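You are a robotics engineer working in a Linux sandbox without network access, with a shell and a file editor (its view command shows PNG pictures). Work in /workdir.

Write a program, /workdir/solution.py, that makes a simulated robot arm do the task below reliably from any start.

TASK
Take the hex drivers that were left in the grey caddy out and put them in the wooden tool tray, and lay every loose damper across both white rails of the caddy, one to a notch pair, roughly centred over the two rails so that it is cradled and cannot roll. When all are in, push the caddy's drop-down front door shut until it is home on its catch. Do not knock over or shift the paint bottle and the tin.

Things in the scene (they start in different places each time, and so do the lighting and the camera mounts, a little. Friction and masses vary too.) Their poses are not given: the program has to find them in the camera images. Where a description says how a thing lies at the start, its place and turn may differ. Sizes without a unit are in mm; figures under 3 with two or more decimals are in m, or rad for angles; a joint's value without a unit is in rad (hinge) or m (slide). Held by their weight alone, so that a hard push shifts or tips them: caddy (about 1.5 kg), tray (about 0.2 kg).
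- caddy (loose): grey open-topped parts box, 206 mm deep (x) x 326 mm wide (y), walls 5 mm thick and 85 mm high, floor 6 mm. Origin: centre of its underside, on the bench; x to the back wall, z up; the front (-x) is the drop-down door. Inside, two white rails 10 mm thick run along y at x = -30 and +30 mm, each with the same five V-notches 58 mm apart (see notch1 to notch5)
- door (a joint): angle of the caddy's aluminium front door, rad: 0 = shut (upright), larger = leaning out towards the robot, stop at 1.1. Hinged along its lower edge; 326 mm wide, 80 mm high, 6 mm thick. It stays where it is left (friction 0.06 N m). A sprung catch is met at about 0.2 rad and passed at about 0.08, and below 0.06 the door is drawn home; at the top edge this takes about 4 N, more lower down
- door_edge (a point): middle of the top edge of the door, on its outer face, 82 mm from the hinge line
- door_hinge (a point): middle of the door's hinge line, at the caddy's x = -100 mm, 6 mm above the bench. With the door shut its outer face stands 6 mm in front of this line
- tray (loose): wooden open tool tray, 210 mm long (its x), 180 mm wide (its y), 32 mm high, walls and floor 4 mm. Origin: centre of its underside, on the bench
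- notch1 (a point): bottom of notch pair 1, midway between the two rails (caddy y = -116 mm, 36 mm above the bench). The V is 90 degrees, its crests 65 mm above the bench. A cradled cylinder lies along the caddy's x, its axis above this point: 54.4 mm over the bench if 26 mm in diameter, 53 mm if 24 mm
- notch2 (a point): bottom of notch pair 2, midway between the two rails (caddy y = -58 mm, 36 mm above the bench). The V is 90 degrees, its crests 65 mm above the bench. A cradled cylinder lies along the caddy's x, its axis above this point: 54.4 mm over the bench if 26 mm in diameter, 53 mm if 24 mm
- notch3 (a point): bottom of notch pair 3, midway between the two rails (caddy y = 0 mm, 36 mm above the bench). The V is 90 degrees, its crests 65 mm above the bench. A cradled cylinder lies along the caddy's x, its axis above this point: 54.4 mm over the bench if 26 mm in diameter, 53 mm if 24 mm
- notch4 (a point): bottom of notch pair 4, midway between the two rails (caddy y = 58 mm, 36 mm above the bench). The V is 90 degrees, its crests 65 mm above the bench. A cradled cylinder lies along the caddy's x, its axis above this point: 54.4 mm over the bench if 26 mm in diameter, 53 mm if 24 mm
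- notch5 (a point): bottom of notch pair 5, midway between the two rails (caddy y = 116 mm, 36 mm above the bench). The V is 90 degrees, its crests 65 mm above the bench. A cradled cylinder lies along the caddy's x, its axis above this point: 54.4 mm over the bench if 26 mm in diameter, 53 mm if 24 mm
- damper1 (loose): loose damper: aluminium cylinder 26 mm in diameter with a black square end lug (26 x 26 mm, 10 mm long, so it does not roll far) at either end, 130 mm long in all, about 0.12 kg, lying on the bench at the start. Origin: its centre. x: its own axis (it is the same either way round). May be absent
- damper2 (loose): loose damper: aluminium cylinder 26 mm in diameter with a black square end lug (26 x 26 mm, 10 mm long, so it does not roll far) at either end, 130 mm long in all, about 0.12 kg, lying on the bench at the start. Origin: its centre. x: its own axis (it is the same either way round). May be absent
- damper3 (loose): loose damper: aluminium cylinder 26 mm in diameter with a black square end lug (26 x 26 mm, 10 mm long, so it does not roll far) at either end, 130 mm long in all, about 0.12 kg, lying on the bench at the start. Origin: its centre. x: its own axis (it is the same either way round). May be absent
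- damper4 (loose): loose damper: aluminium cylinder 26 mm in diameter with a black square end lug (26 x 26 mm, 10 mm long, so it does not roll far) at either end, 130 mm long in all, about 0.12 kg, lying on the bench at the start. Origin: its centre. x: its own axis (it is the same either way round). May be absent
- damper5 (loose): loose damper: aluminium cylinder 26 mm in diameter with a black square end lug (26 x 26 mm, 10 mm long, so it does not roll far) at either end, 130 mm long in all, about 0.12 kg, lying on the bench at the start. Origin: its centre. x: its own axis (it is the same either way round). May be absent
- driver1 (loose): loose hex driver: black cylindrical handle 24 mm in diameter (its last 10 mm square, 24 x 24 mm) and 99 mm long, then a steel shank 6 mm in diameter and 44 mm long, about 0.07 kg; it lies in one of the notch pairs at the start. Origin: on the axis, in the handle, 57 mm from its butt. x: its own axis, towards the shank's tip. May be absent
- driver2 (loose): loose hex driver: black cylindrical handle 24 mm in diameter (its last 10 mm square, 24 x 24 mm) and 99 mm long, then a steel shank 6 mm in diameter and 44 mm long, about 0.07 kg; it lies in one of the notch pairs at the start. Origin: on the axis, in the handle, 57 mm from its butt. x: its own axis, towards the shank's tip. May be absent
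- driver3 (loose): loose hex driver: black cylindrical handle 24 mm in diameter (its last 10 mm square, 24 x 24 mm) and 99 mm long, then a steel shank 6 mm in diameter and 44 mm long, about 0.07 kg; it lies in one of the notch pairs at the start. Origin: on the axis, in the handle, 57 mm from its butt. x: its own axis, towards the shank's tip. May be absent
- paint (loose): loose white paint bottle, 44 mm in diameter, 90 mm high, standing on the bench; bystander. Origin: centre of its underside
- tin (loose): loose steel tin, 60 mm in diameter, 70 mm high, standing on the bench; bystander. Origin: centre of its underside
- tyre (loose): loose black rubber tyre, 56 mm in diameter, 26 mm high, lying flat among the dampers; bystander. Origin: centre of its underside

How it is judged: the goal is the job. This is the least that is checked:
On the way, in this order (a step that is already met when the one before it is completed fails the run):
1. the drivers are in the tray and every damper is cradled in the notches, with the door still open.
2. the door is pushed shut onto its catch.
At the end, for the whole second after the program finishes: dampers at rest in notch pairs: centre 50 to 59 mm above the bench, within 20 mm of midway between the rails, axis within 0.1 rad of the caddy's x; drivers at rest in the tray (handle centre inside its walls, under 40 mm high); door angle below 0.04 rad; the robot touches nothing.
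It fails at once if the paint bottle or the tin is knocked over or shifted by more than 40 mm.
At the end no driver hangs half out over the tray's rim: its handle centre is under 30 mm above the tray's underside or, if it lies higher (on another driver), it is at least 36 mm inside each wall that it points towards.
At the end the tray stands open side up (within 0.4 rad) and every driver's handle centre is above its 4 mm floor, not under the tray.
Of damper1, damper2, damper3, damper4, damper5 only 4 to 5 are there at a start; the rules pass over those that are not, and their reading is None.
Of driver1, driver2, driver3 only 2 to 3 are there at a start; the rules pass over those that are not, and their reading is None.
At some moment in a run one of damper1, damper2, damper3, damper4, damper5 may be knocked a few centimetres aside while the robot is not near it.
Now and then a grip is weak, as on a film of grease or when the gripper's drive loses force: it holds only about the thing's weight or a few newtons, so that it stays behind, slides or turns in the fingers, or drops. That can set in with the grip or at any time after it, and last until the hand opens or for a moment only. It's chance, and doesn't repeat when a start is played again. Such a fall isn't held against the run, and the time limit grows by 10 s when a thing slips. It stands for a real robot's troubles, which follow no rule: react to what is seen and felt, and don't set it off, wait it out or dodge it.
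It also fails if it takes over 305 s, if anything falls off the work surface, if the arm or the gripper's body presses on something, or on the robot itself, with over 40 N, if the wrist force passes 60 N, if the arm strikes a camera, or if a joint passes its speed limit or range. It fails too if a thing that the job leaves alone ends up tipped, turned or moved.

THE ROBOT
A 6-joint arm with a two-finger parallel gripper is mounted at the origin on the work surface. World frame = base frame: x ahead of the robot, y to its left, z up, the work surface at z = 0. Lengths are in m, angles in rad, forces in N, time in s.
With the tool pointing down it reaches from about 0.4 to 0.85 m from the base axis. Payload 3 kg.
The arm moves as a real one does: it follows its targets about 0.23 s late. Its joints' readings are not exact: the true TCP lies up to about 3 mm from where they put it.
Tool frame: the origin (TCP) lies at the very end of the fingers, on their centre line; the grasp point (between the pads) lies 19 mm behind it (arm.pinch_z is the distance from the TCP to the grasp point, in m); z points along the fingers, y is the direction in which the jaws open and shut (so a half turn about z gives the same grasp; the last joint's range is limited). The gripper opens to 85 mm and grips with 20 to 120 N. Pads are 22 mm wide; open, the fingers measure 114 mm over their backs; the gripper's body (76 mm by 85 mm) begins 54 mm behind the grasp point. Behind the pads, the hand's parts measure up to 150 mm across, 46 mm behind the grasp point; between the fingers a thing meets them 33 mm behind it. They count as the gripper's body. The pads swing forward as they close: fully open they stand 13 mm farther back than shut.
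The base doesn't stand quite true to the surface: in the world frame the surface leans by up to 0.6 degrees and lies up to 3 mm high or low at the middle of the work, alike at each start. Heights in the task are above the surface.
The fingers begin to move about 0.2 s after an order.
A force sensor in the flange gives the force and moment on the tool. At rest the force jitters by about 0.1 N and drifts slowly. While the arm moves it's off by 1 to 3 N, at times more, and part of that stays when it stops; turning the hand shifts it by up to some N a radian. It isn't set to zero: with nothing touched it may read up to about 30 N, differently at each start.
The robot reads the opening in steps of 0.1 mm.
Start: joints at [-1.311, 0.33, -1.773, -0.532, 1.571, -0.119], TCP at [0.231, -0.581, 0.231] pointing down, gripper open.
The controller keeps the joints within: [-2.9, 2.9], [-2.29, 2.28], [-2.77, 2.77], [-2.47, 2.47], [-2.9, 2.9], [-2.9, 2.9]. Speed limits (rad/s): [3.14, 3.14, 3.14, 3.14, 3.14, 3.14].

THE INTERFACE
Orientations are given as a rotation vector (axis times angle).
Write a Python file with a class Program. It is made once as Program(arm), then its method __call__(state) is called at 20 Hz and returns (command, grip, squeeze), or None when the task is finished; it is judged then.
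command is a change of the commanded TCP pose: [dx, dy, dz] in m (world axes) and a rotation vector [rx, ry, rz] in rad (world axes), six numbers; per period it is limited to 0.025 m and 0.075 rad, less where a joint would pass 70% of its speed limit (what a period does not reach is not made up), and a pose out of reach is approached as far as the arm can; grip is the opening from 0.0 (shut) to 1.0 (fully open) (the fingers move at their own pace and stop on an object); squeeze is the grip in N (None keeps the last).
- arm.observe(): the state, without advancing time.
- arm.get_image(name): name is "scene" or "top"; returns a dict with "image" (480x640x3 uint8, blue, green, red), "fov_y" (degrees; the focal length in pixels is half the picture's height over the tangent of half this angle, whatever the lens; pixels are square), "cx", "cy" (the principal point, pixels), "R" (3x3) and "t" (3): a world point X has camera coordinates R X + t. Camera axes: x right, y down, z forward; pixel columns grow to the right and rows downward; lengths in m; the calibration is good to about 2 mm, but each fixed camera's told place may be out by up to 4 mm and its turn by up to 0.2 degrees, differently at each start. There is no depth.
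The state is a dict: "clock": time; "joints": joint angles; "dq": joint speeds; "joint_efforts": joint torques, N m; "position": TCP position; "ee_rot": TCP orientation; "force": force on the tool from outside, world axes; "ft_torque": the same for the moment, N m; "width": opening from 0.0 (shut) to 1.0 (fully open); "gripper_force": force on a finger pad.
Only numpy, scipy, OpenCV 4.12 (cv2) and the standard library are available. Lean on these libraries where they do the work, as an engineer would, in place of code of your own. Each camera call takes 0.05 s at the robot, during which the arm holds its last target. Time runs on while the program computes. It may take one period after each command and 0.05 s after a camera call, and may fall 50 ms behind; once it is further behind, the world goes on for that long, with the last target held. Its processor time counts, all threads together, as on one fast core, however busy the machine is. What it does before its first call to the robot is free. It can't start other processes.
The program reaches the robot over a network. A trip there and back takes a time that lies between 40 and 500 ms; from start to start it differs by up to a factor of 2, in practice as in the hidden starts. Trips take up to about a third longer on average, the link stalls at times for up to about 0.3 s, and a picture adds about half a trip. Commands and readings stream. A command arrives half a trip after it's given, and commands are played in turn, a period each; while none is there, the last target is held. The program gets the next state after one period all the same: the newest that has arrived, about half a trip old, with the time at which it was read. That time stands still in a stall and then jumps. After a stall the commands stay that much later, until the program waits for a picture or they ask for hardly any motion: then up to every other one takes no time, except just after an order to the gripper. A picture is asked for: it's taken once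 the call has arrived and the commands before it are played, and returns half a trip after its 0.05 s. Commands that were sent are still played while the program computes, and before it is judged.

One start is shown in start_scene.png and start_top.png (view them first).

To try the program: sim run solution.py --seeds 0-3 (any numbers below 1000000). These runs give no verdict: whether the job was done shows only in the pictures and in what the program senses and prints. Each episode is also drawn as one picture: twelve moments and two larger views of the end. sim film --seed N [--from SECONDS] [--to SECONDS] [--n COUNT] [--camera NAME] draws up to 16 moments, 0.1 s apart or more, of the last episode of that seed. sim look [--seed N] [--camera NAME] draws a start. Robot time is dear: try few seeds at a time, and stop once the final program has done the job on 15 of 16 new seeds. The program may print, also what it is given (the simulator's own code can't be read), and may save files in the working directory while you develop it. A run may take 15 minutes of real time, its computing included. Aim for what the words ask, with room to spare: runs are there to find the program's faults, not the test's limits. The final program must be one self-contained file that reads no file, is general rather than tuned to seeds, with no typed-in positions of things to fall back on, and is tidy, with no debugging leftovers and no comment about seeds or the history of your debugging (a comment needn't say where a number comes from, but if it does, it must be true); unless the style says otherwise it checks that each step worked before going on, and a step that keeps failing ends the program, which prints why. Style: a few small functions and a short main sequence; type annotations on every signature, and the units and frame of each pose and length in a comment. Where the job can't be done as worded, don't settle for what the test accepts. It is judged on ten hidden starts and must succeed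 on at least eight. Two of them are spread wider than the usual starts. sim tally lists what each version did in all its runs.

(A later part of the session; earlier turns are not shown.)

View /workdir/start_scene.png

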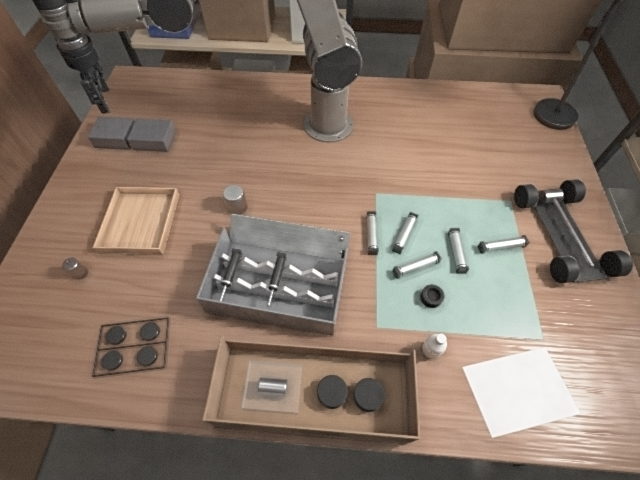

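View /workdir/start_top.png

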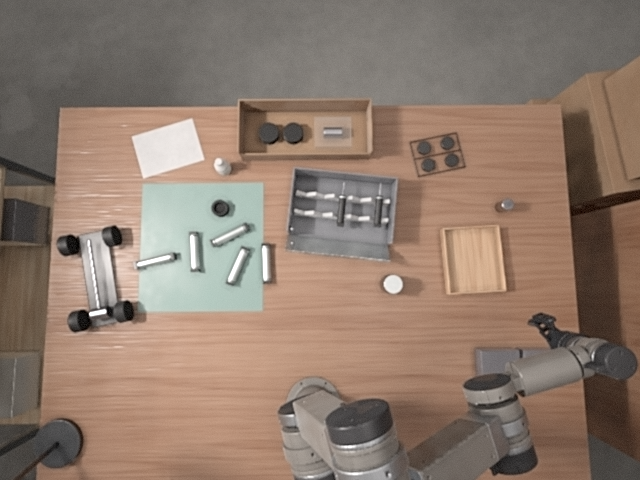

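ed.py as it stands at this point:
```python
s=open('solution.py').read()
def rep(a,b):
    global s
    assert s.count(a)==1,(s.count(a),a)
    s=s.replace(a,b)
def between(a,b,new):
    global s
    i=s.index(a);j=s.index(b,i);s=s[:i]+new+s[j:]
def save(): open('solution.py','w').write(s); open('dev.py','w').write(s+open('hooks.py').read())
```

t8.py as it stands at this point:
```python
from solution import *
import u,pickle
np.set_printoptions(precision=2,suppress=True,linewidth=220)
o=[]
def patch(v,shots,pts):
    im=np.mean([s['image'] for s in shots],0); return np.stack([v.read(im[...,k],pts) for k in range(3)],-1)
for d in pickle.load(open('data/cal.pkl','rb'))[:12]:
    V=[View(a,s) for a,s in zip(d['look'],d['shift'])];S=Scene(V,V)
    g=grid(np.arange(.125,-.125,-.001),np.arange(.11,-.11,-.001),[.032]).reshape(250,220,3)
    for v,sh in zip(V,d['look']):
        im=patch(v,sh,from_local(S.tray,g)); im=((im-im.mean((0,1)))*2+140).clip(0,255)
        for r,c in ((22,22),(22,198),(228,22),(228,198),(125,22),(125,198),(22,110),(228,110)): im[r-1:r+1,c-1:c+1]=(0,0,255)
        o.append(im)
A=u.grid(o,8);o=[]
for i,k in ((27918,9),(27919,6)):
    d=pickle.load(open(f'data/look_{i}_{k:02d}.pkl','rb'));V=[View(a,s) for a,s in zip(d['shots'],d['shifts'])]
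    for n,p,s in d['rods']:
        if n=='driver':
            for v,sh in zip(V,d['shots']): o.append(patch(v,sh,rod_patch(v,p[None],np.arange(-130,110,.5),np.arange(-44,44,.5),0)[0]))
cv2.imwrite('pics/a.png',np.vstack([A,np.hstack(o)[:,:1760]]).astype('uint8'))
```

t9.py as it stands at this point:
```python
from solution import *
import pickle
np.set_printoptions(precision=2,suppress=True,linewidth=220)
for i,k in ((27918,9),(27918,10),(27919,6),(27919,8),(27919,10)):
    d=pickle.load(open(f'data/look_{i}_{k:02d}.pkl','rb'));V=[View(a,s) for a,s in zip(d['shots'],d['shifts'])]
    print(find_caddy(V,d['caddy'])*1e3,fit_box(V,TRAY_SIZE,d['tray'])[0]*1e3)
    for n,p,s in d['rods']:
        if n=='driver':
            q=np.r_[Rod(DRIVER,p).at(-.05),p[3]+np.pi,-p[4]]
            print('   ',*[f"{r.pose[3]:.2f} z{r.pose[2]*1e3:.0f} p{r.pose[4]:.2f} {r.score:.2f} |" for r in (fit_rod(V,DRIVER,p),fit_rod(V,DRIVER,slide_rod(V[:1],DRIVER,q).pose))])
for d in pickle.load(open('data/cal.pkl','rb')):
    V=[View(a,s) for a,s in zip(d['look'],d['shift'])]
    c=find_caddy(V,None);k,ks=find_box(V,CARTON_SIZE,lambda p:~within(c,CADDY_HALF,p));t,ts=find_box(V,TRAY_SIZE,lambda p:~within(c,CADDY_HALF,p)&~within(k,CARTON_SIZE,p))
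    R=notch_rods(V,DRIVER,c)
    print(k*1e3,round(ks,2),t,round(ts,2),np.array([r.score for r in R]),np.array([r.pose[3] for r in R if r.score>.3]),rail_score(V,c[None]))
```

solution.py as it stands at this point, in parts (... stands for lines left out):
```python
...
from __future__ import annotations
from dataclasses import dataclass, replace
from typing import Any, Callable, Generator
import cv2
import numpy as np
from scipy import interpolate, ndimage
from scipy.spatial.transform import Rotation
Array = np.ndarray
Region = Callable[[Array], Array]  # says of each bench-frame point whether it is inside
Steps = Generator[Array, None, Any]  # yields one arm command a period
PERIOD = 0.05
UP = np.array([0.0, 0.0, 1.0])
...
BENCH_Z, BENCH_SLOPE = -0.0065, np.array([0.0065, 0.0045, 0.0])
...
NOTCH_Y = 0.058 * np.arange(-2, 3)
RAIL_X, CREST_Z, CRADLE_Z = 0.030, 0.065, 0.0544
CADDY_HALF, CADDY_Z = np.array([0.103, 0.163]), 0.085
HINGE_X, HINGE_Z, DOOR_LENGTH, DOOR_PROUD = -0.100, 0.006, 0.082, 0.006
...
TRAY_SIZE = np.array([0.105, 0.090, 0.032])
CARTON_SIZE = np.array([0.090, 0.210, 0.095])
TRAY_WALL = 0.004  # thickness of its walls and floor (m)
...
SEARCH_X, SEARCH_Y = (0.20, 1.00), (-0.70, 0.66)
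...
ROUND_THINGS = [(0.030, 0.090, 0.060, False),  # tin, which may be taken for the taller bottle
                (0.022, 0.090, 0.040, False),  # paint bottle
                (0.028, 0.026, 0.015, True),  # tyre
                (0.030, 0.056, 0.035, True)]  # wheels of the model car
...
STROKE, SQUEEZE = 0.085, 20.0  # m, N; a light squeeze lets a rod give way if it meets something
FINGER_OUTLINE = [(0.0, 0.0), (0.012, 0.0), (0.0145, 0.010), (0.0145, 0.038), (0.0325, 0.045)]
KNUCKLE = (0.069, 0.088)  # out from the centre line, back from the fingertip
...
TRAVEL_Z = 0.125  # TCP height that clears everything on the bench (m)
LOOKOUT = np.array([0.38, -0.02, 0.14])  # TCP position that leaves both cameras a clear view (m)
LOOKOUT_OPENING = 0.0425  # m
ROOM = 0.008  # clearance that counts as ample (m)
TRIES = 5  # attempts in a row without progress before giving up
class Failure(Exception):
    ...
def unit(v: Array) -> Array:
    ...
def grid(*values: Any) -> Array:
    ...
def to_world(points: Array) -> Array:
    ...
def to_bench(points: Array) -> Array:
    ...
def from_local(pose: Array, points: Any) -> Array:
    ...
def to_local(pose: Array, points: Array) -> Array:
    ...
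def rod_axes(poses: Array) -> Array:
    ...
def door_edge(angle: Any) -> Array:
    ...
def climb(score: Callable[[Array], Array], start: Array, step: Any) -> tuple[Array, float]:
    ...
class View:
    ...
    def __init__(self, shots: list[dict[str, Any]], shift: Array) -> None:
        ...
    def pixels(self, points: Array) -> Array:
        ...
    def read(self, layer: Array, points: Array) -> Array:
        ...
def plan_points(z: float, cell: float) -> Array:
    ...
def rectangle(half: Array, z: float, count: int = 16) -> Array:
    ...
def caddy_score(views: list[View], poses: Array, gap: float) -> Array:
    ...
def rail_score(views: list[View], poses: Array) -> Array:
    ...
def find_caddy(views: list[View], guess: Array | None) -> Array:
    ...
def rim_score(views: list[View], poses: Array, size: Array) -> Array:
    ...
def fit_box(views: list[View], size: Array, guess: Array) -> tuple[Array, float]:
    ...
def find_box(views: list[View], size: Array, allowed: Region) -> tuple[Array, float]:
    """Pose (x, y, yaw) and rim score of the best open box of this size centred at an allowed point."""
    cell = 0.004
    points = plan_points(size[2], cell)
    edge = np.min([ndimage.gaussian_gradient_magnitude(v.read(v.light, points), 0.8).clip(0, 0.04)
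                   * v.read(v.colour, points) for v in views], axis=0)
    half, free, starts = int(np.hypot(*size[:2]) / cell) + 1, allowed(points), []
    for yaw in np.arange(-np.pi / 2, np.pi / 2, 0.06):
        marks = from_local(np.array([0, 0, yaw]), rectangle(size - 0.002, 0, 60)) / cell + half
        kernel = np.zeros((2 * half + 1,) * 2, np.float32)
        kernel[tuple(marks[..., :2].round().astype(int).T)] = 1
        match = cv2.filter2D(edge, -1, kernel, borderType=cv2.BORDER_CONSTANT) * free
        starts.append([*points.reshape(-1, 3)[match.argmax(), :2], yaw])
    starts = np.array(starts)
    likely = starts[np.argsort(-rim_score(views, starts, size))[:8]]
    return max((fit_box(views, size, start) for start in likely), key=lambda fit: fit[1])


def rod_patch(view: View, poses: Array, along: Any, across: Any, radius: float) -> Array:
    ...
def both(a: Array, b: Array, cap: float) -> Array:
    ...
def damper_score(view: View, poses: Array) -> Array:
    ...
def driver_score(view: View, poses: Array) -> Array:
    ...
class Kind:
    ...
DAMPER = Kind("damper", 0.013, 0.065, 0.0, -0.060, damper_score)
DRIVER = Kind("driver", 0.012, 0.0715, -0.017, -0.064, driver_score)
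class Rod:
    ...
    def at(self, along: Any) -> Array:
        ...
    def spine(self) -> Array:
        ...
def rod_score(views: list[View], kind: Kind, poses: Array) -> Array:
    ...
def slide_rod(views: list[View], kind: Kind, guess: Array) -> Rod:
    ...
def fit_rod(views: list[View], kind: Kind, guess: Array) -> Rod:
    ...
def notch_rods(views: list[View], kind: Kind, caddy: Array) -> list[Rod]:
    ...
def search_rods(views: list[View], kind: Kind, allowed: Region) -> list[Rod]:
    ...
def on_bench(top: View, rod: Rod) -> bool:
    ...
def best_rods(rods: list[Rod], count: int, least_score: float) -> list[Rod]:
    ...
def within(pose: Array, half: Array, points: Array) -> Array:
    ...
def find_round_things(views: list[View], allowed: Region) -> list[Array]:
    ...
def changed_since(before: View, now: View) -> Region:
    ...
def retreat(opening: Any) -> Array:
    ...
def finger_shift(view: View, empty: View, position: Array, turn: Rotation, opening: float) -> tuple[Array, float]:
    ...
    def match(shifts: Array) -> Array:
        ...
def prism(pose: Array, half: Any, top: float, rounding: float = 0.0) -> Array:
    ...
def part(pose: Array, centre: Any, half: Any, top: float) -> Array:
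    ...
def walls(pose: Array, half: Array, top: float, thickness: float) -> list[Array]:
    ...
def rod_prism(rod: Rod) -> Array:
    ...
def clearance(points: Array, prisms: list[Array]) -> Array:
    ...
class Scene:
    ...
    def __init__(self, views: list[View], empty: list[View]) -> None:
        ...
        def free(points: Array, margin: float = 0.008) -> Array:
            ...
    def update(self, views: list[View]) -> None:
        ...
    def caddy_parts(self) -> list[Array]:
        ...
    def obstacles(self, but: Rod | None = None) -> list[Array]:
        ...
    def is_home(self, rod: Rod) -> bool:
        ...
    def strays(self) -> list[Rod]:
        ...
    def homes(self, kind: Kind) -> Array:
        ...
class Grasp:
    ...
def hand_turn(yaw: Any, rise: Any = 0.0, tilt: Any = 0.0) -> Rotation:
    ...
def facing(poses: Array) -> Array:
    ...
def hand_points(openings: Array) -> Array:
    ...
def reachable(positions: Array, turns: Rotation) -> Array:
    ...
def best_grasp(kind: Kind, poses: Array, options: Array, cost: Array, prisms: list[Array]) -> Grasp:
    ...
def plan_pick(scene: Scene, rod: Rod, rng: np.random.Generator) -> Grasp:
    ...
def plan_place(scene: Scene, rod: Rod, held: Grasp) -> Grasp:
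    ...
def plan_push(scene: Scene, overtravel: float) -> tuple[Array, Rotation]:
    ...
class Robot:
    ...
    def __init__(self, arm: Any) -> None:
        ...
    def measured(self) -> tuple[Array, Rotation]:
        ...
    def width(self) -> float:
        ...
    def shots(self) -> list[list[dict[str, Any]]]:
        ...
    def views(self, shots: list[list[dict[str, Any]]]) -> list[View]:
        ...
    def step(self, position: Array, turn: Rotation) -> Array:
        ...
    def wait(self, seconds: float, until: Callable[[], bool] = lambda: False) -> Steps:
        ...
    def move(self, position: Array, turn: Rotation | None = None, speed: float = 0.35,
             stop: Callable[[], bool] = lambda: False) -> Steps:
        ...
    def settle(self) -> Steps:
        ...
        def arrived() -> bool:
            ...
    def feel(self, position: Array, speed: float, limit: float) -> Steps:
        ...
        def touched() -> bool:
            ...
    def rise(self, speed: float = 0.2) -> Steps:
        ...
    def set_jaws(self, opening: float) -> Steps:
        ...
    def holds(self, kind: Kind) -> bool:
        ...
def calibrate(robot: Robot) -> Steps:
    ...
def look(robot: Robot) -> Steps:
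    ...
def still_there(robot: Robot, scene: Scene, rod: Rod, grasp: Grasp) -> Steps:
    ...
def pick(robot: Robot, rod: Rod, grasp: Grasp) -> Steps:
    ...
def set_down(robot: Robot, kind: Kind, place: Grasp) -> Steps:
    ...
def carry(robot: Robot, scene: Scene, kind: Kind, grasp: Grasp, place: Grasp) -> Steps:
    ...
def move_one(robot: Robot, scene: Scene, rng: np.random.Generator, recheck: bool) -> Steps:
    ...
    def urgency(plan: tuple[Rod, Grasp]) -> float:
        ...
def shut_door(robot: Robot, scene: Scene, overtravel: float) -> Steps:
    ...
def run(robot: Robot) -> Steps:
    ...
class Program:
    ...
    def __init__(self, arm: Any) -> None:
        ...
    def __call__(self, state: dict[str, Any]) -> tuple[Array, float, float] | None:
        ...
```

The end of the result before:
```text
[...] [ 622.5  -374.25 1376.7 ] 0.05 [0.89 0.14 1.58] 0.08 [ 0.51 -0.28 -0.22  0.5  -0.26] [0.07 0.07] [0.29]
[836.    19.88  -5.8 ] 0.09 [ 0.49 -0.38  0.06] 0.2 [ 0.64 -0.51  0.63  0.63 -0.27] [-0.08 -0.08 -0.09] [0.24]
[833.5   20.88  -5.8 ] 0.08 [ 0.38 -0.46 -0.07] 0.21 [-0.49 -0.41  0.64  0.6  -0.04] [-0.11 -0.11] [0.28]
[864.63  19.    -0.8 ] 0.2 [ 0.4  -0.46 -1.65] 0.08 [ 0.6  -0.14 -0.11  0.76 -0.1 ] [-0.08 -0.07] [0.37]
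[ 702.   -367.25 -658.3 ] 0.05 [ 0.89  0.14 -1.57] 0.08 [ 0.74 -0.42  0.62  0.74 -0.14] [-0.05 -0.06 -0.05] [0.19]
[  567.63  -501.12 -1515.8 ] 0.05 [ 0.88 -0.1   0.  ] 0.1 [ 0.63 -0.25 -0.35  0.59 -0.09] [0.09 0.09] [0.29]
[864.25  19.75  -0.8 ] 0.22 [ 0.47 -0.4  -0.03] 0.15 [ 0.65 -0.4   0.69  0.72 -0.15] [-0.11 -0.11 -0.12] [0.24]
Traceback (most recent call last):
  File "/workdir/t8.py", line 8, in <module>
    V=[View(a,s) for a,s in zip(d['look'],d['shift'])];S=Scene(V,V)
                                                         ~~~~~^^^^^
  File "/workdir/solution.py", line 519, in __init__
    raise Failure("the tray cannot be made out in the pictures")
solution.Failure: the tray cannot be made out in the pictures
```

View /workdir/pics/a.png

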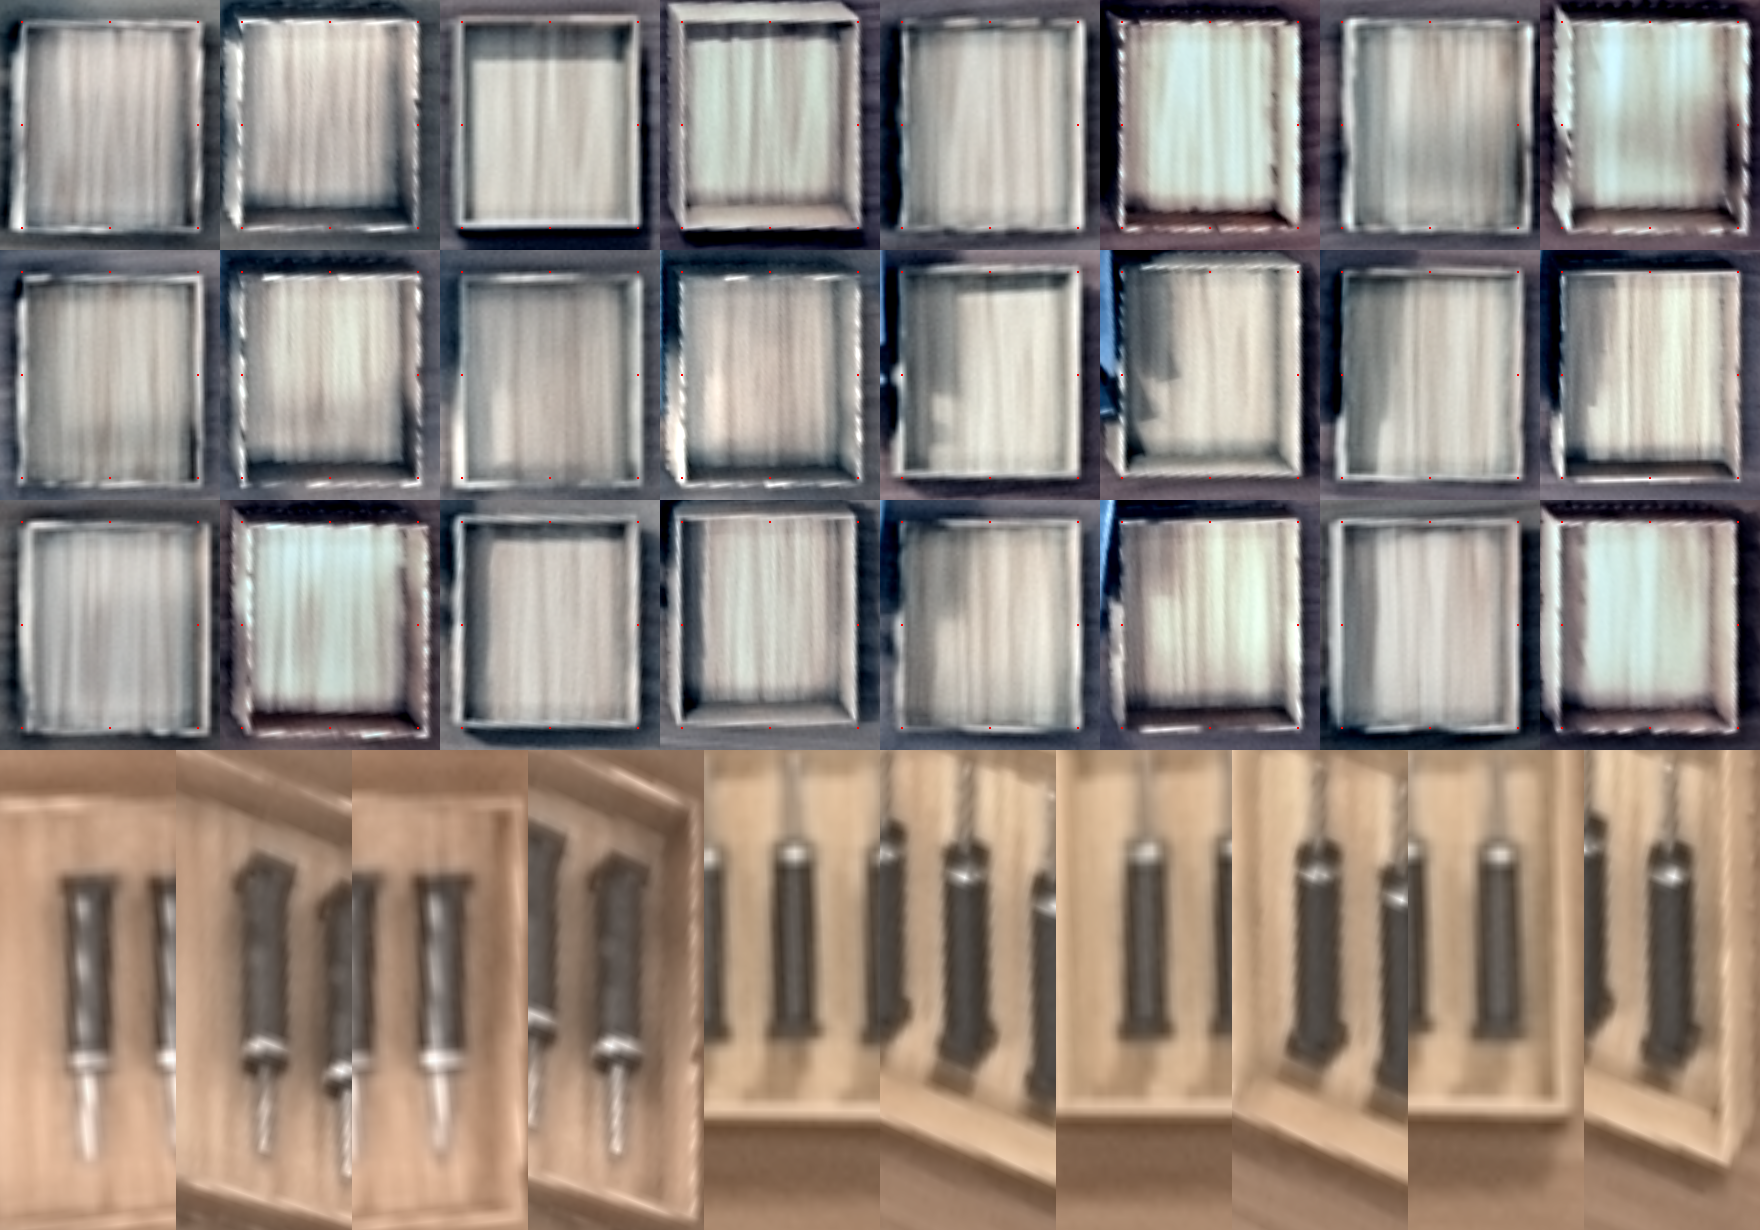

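```bash
cd /workdir; python3 - <<'E'
from ed import *
between("    edge = np.min([ndimage","    half, free",'''    ridge = np.mean([ndimage.white_tophat(v.read(v.light, points), 5).clip(0, 0.15)
                     * v.read(v.colour, points) for v in views], axis=0)
''')
rep("cv2.filter2D(edge,","cv2.filter2D(ridge,")
rep("np.pi / 2, 0.06)","np.pi / 2, 0.04)")
save()
E
python3 t9.py | tail -16; python3 t8.py; cp pics/a.png pics/b.png; python3 - <<'E'
from solution import *
import pickle,u
o=[]
for k in (9,10):
    d=pickle.load(open(f'data/look_27918_{k:02d}.pkl','rb'));V=[View(a,s) for a,s in zip(d['shots'],d['shifts'])]
    if k==9:c=d['caddy']
    for v,sh in zip(V,d['shots']):
        im=np.mean([s['image'] for s in sh],0); g=from_local(c,grid(np.arange(.13,-.17,-.0005),np.arange(.2,-.2,-.0005),[.085]).reshape(600,800,3))
        im=np.stack([v.read(im[...,k],g) for k in range(3)],-1)
        for x in (.103,-.103,-.097): im[int((.13-x)/.0005),::6]=(0,0,255)
        o.append(im)
cv2.imwrite('pics/a.png',u.grid(o,2).astype('uint8'))
E
```

View /workdir/pics/b.png

View /workdir/pics/a.png

```text
[864.13  18.25  -3.3 ] 0.12 [ 0.46 -0.48  0.05] 0.23 [-0.44 -0.43  0.63  0.53 -0.24] [-0.13 -0.13] [0.2]
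[864.63  20.25   4.2 ] 0.27 [ 0.41 -0.41 -0.02] 0.23 [ 0.57 -0.26  0.55  0.57 -0.3 ] [0.12 0.12 0.11] [0.32]
[863.75  19.25   4.2 ] 0.18 [ 0.54 -0.44 -0.09] 0.15 [ 0.67 -0.49  0.66  0.6  -0.29] [-0.1 -0.1 -0.1] [0.23]
[864.38  20.38   4.2 ] 0.14 [ 0.38 -0.42 -0.06] 0.16 [ 0.59 -0.53 -0.4   0.53 -0.37] [0.02 0.01] [0.23]
[863.75  19.63  -5.8 ] 0.14 [ 0.41 -0.32 -0.07] 0.24 [-0.49 -0.36  0.66  0.5  -0.29] [-0.1  -0.11] [0.19]
[864.38  20.75   1.7 ] 0.21 [ 0.55 -0.46 -0.03] 0.28 [-0.4  -0.19  0.61  0.63 -0.05] [-0.02 -0.02] [0.23]
[864.    20.75  -0.8 ] 0.25 [ 0.49 -0.43 -0.09] 0.23 [ 0.64 -0.19  0.46  0.59 -0.3 ] [-0.05 -0.03 -0.05] [0.27]
[862.88  20.    -3.3 ] 0.15 [ 0.56 -0.34  0.06] 0.21 [-0.5  -0.33  0.63  0.6  -0.07] [-0.07 -0.07] [0.25]
[886.88  17.13  -0.8 ] 0.12 [ 0.48 -0.47 -0.03] 0.17 [ 0.56 -0.37  0.65  0.61 -0.33] [0.07 0.07 0.06] [0.2]
[863.63  20.63  -0.8 ] 0.24 [ 0.47 -0.35  0.08] 0.27 [ 0.51 -0.28 -0.22  0.5  -0.26] [0.07 0.07] [0.29]
[864.25  19.63  -5.8 ] 0.19 [ 0.49 -0.38  0.06] 0.2 [ 0.64 -0.51  0.63  0.63 -0.27] [-0.08 -0.08 -0.09] [0.24]
[881.88  20.75   4.2 ] 0.19 [ 0.38 -0.46 -0.07] 0.21 [-0.49 -0.41  0.64  0.6  -0.04] [-0.11 -0.11] [0.28]
[864.75  19.13  -0.8 ] 0.2 [ 0.42 -0.45 -0.08] 0.22 [ 0.6  -0.14 -0.11  0.76 -0.1 ] [-0.08 -0.07] [0.37]
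[864.63  19.13   1.7 ] 0.22 [ 0.46 -0.44 -0.1 ] 0.17 [ 0.74 -0.42  0.62  0.74 -0.14] [-0.05 -0.06 -0.05] [0.19]
[864.63  21.25   1.7 ] 0.24 [ 0.45 -0.54  0.05] 0.23 [ 0.63 -0.25 -0.35  0.59 -0.09] [0.09 0.09] [0.29]
[864.25  19.63  -0.8 ] 0.22 [ 0.47 -0.4  -0.03] 0.15 [ 0.65 -0.4   0.69  0.72 -0.15] [-0.11 -0.11 -0.12] [0.24]
Traceback (most recent call last):
  File "<stdin>", line 8, in <module>
ValueError: cannot reshape array of size 1442400 into shape (600,800,3)
```

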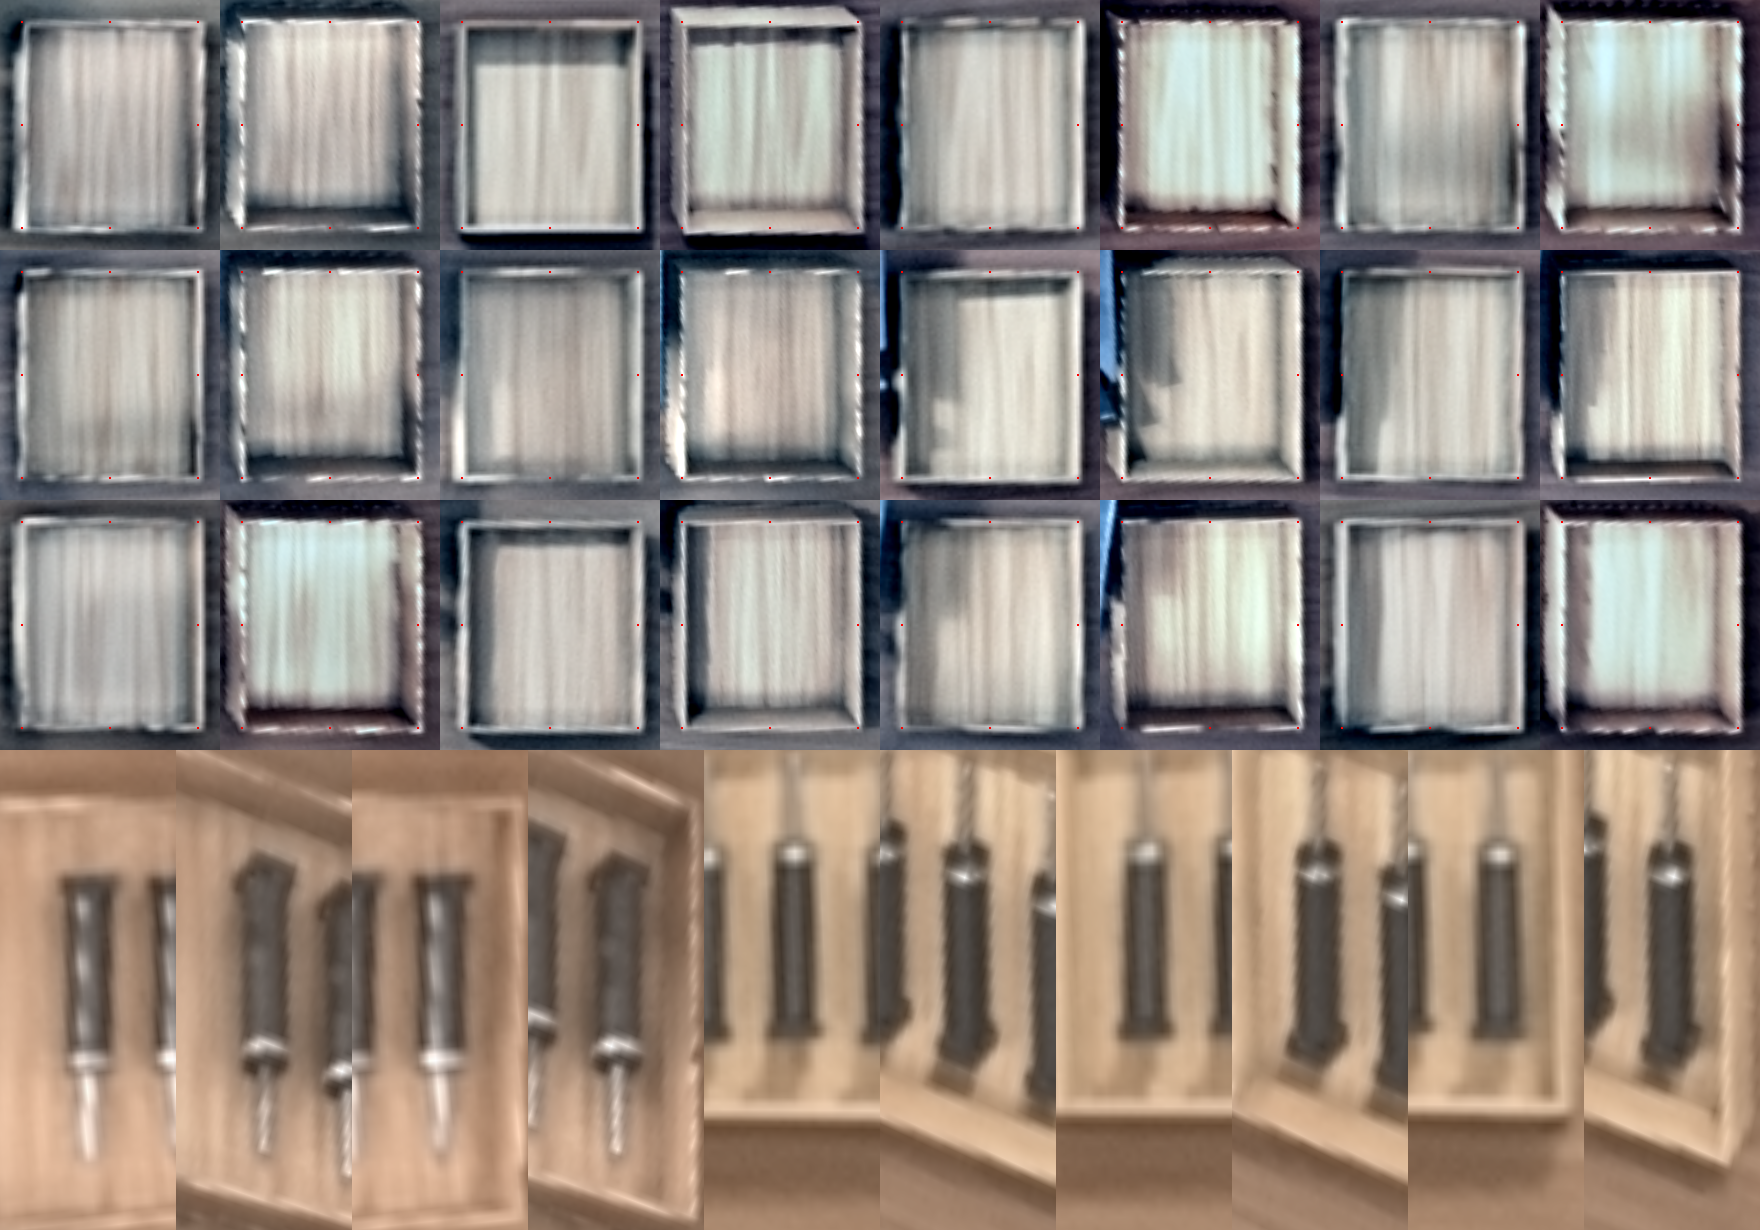

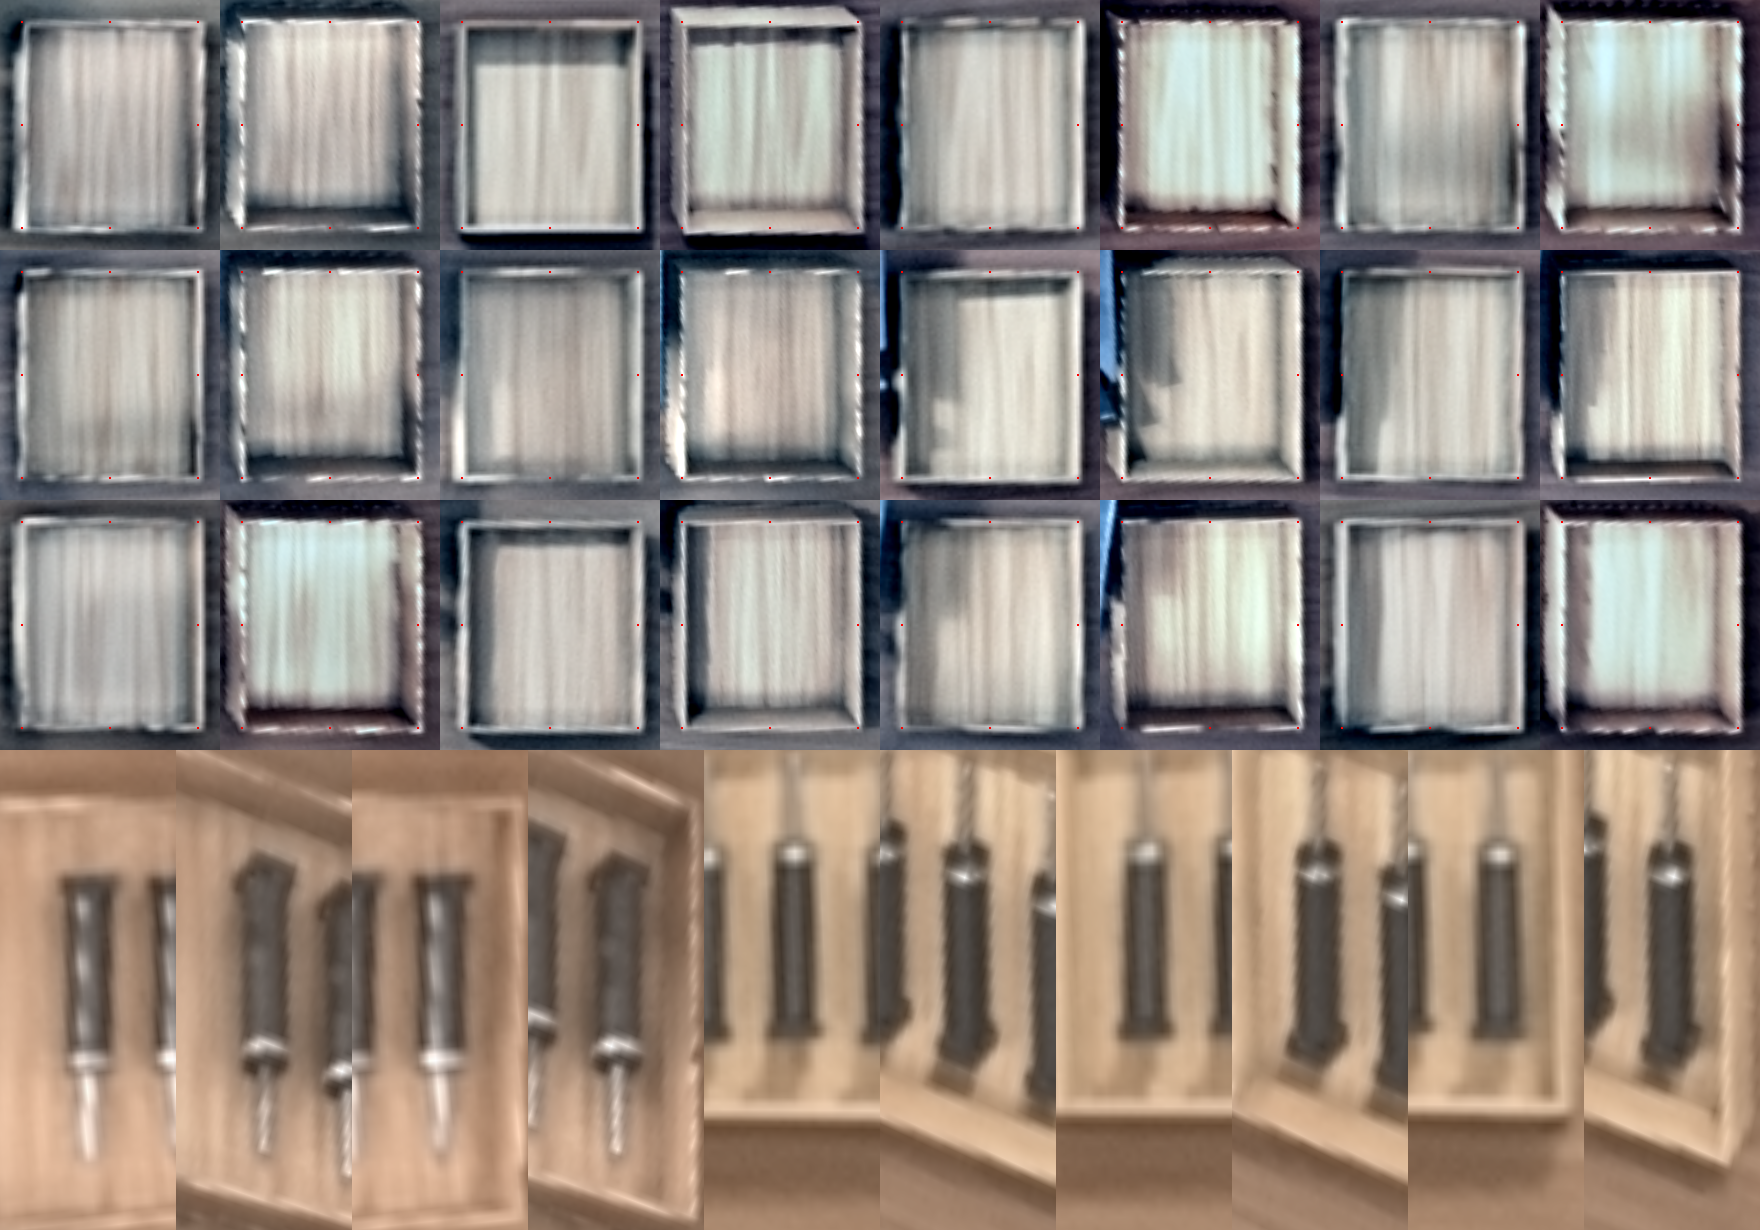

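```bash
cd /workdir; python3 - <<'E'
from ed import *
rep('''    return max((fit_box(views, size, start) for start in likely), key=lambda fit: fit[1])
''','''    best, _ = max((fit_box(views, size, start) for start in likely), key=lambda fit: fit[1])
    nearby = best + grid(*[np.arange(-8, 9) * cell] * 2, [0])  # in case it sat on a wall's foot
    return fit_box(views, size, nearby[rim_score(views, nearby, size).argmax()])
''')
save()
E
python3 - <<'E'
from solution import *
import pickle,u
np.set_printoptions(precision=1,suppress=True,linewidth=220)
for d in pickle.load(open('data/cal.pkl','rb')):
    V=[View(a,s) for a,s in zip(d['look'],d['shift'])]
    k,ks=find_box(V,CARTON_SIZE,lambda p:p[...,0]>0)
    print(k*1e3,round(ks,2),*climb(lambda P:np.array([rim_score(V,p[None,:3],p[3:])[0] for p in P]),np.r_[k,CARTON_SIZE],[.002,.002,0,.002,.002,.004])[0][None]*1e3)
o=[]
for k in (9,10):
    d=pickle.load(open(f'data/look_27918_{k:02d}.pkl','rb'));V=[View(a,s) for a,s in zip(d['shots'],d['shifts'])]
    if k==9:c=d['caddy']
    for v,sh in zip(V,d['shots']):
        im=np.mean([s['image'] for s in sh],0); g=from_local(c,grid(.13-np.arange(600)*.0005,.2-np.arange(800)*.0005,[.085]).reshape(600,800,3))
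        im=np.stack([v.read(im[...,k],g) for k in range(3)],-1)
        for x in (.103,-.103,-.097): im[int((.13-x)/.0005),::6]=(0,0,255)
        o.append(im)
cv2.imwrite('pics/a.png',u.grid(o,2).astype('uint8'))
E
```

View /workdir/pics/a.png

```text
[864.1  18.3  -3.3] 0.12 [866.1  17.5  -3.3  88.8 209.8  88. ]
[864.6  20.3   4.2] 0.27 [864.9  20.    4.2  90.2 208.5  93. ]
[863.8  19.3   4.2] 0.18 [863.3  19.3   4.2  90.  207.2  97.5]
[864.4  20.4   4.2] 0.14 [866.4  20.1   4.2  88.  209.8  89. ]
[863.8  19.6  -5.8] 0.14 [864.5  19.1  -5.8  89.8 209.5  90. ]
[864.4  20.8   1.7] 0.21 [864.9  20.5   1.7  90.  210.2  88.5]
[864.   20.8  -0.8] 0.25 [863.8  20.5  -0.8  90.8 208.   95. ]
[862.9  20.   -3.3] 0.15 [862.9  20.3  -3.3  90.2 207.2  96. ]
[886.9  17.1  -0.8] 0.12 [886.1  16.6  -0.8  92.2 208.5  91.5]
[863.6  20.6  -0.8] 0.24 [864.4  20.6  -0.8  89.2 209.   91. ]
[864.3  19.6  -5.8] 0.19 [865.5  19.6  -5.8  89.2 209.2  89.5]
[863.4  20.8   1.7] 0.23 [863.6  20.8   1.7  89.  207.8  94.5]
[864.8  19.1  -0.8] 0.2 [864.8  19.1  -0.8  91.2 207.8  97.5]
[864.6  19.1   1.7] 0.22 [864.4  19.4   1.7  89.2 208.   98. ]
[864.6  21.3   1.7] 0.24 [864.9  21.    1.7  89.2 208.8  93.5]
[864.3  19.6  -0.8] 0.22 [864.3  19.9  -0.8  89.5 208.5  94.5]
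```

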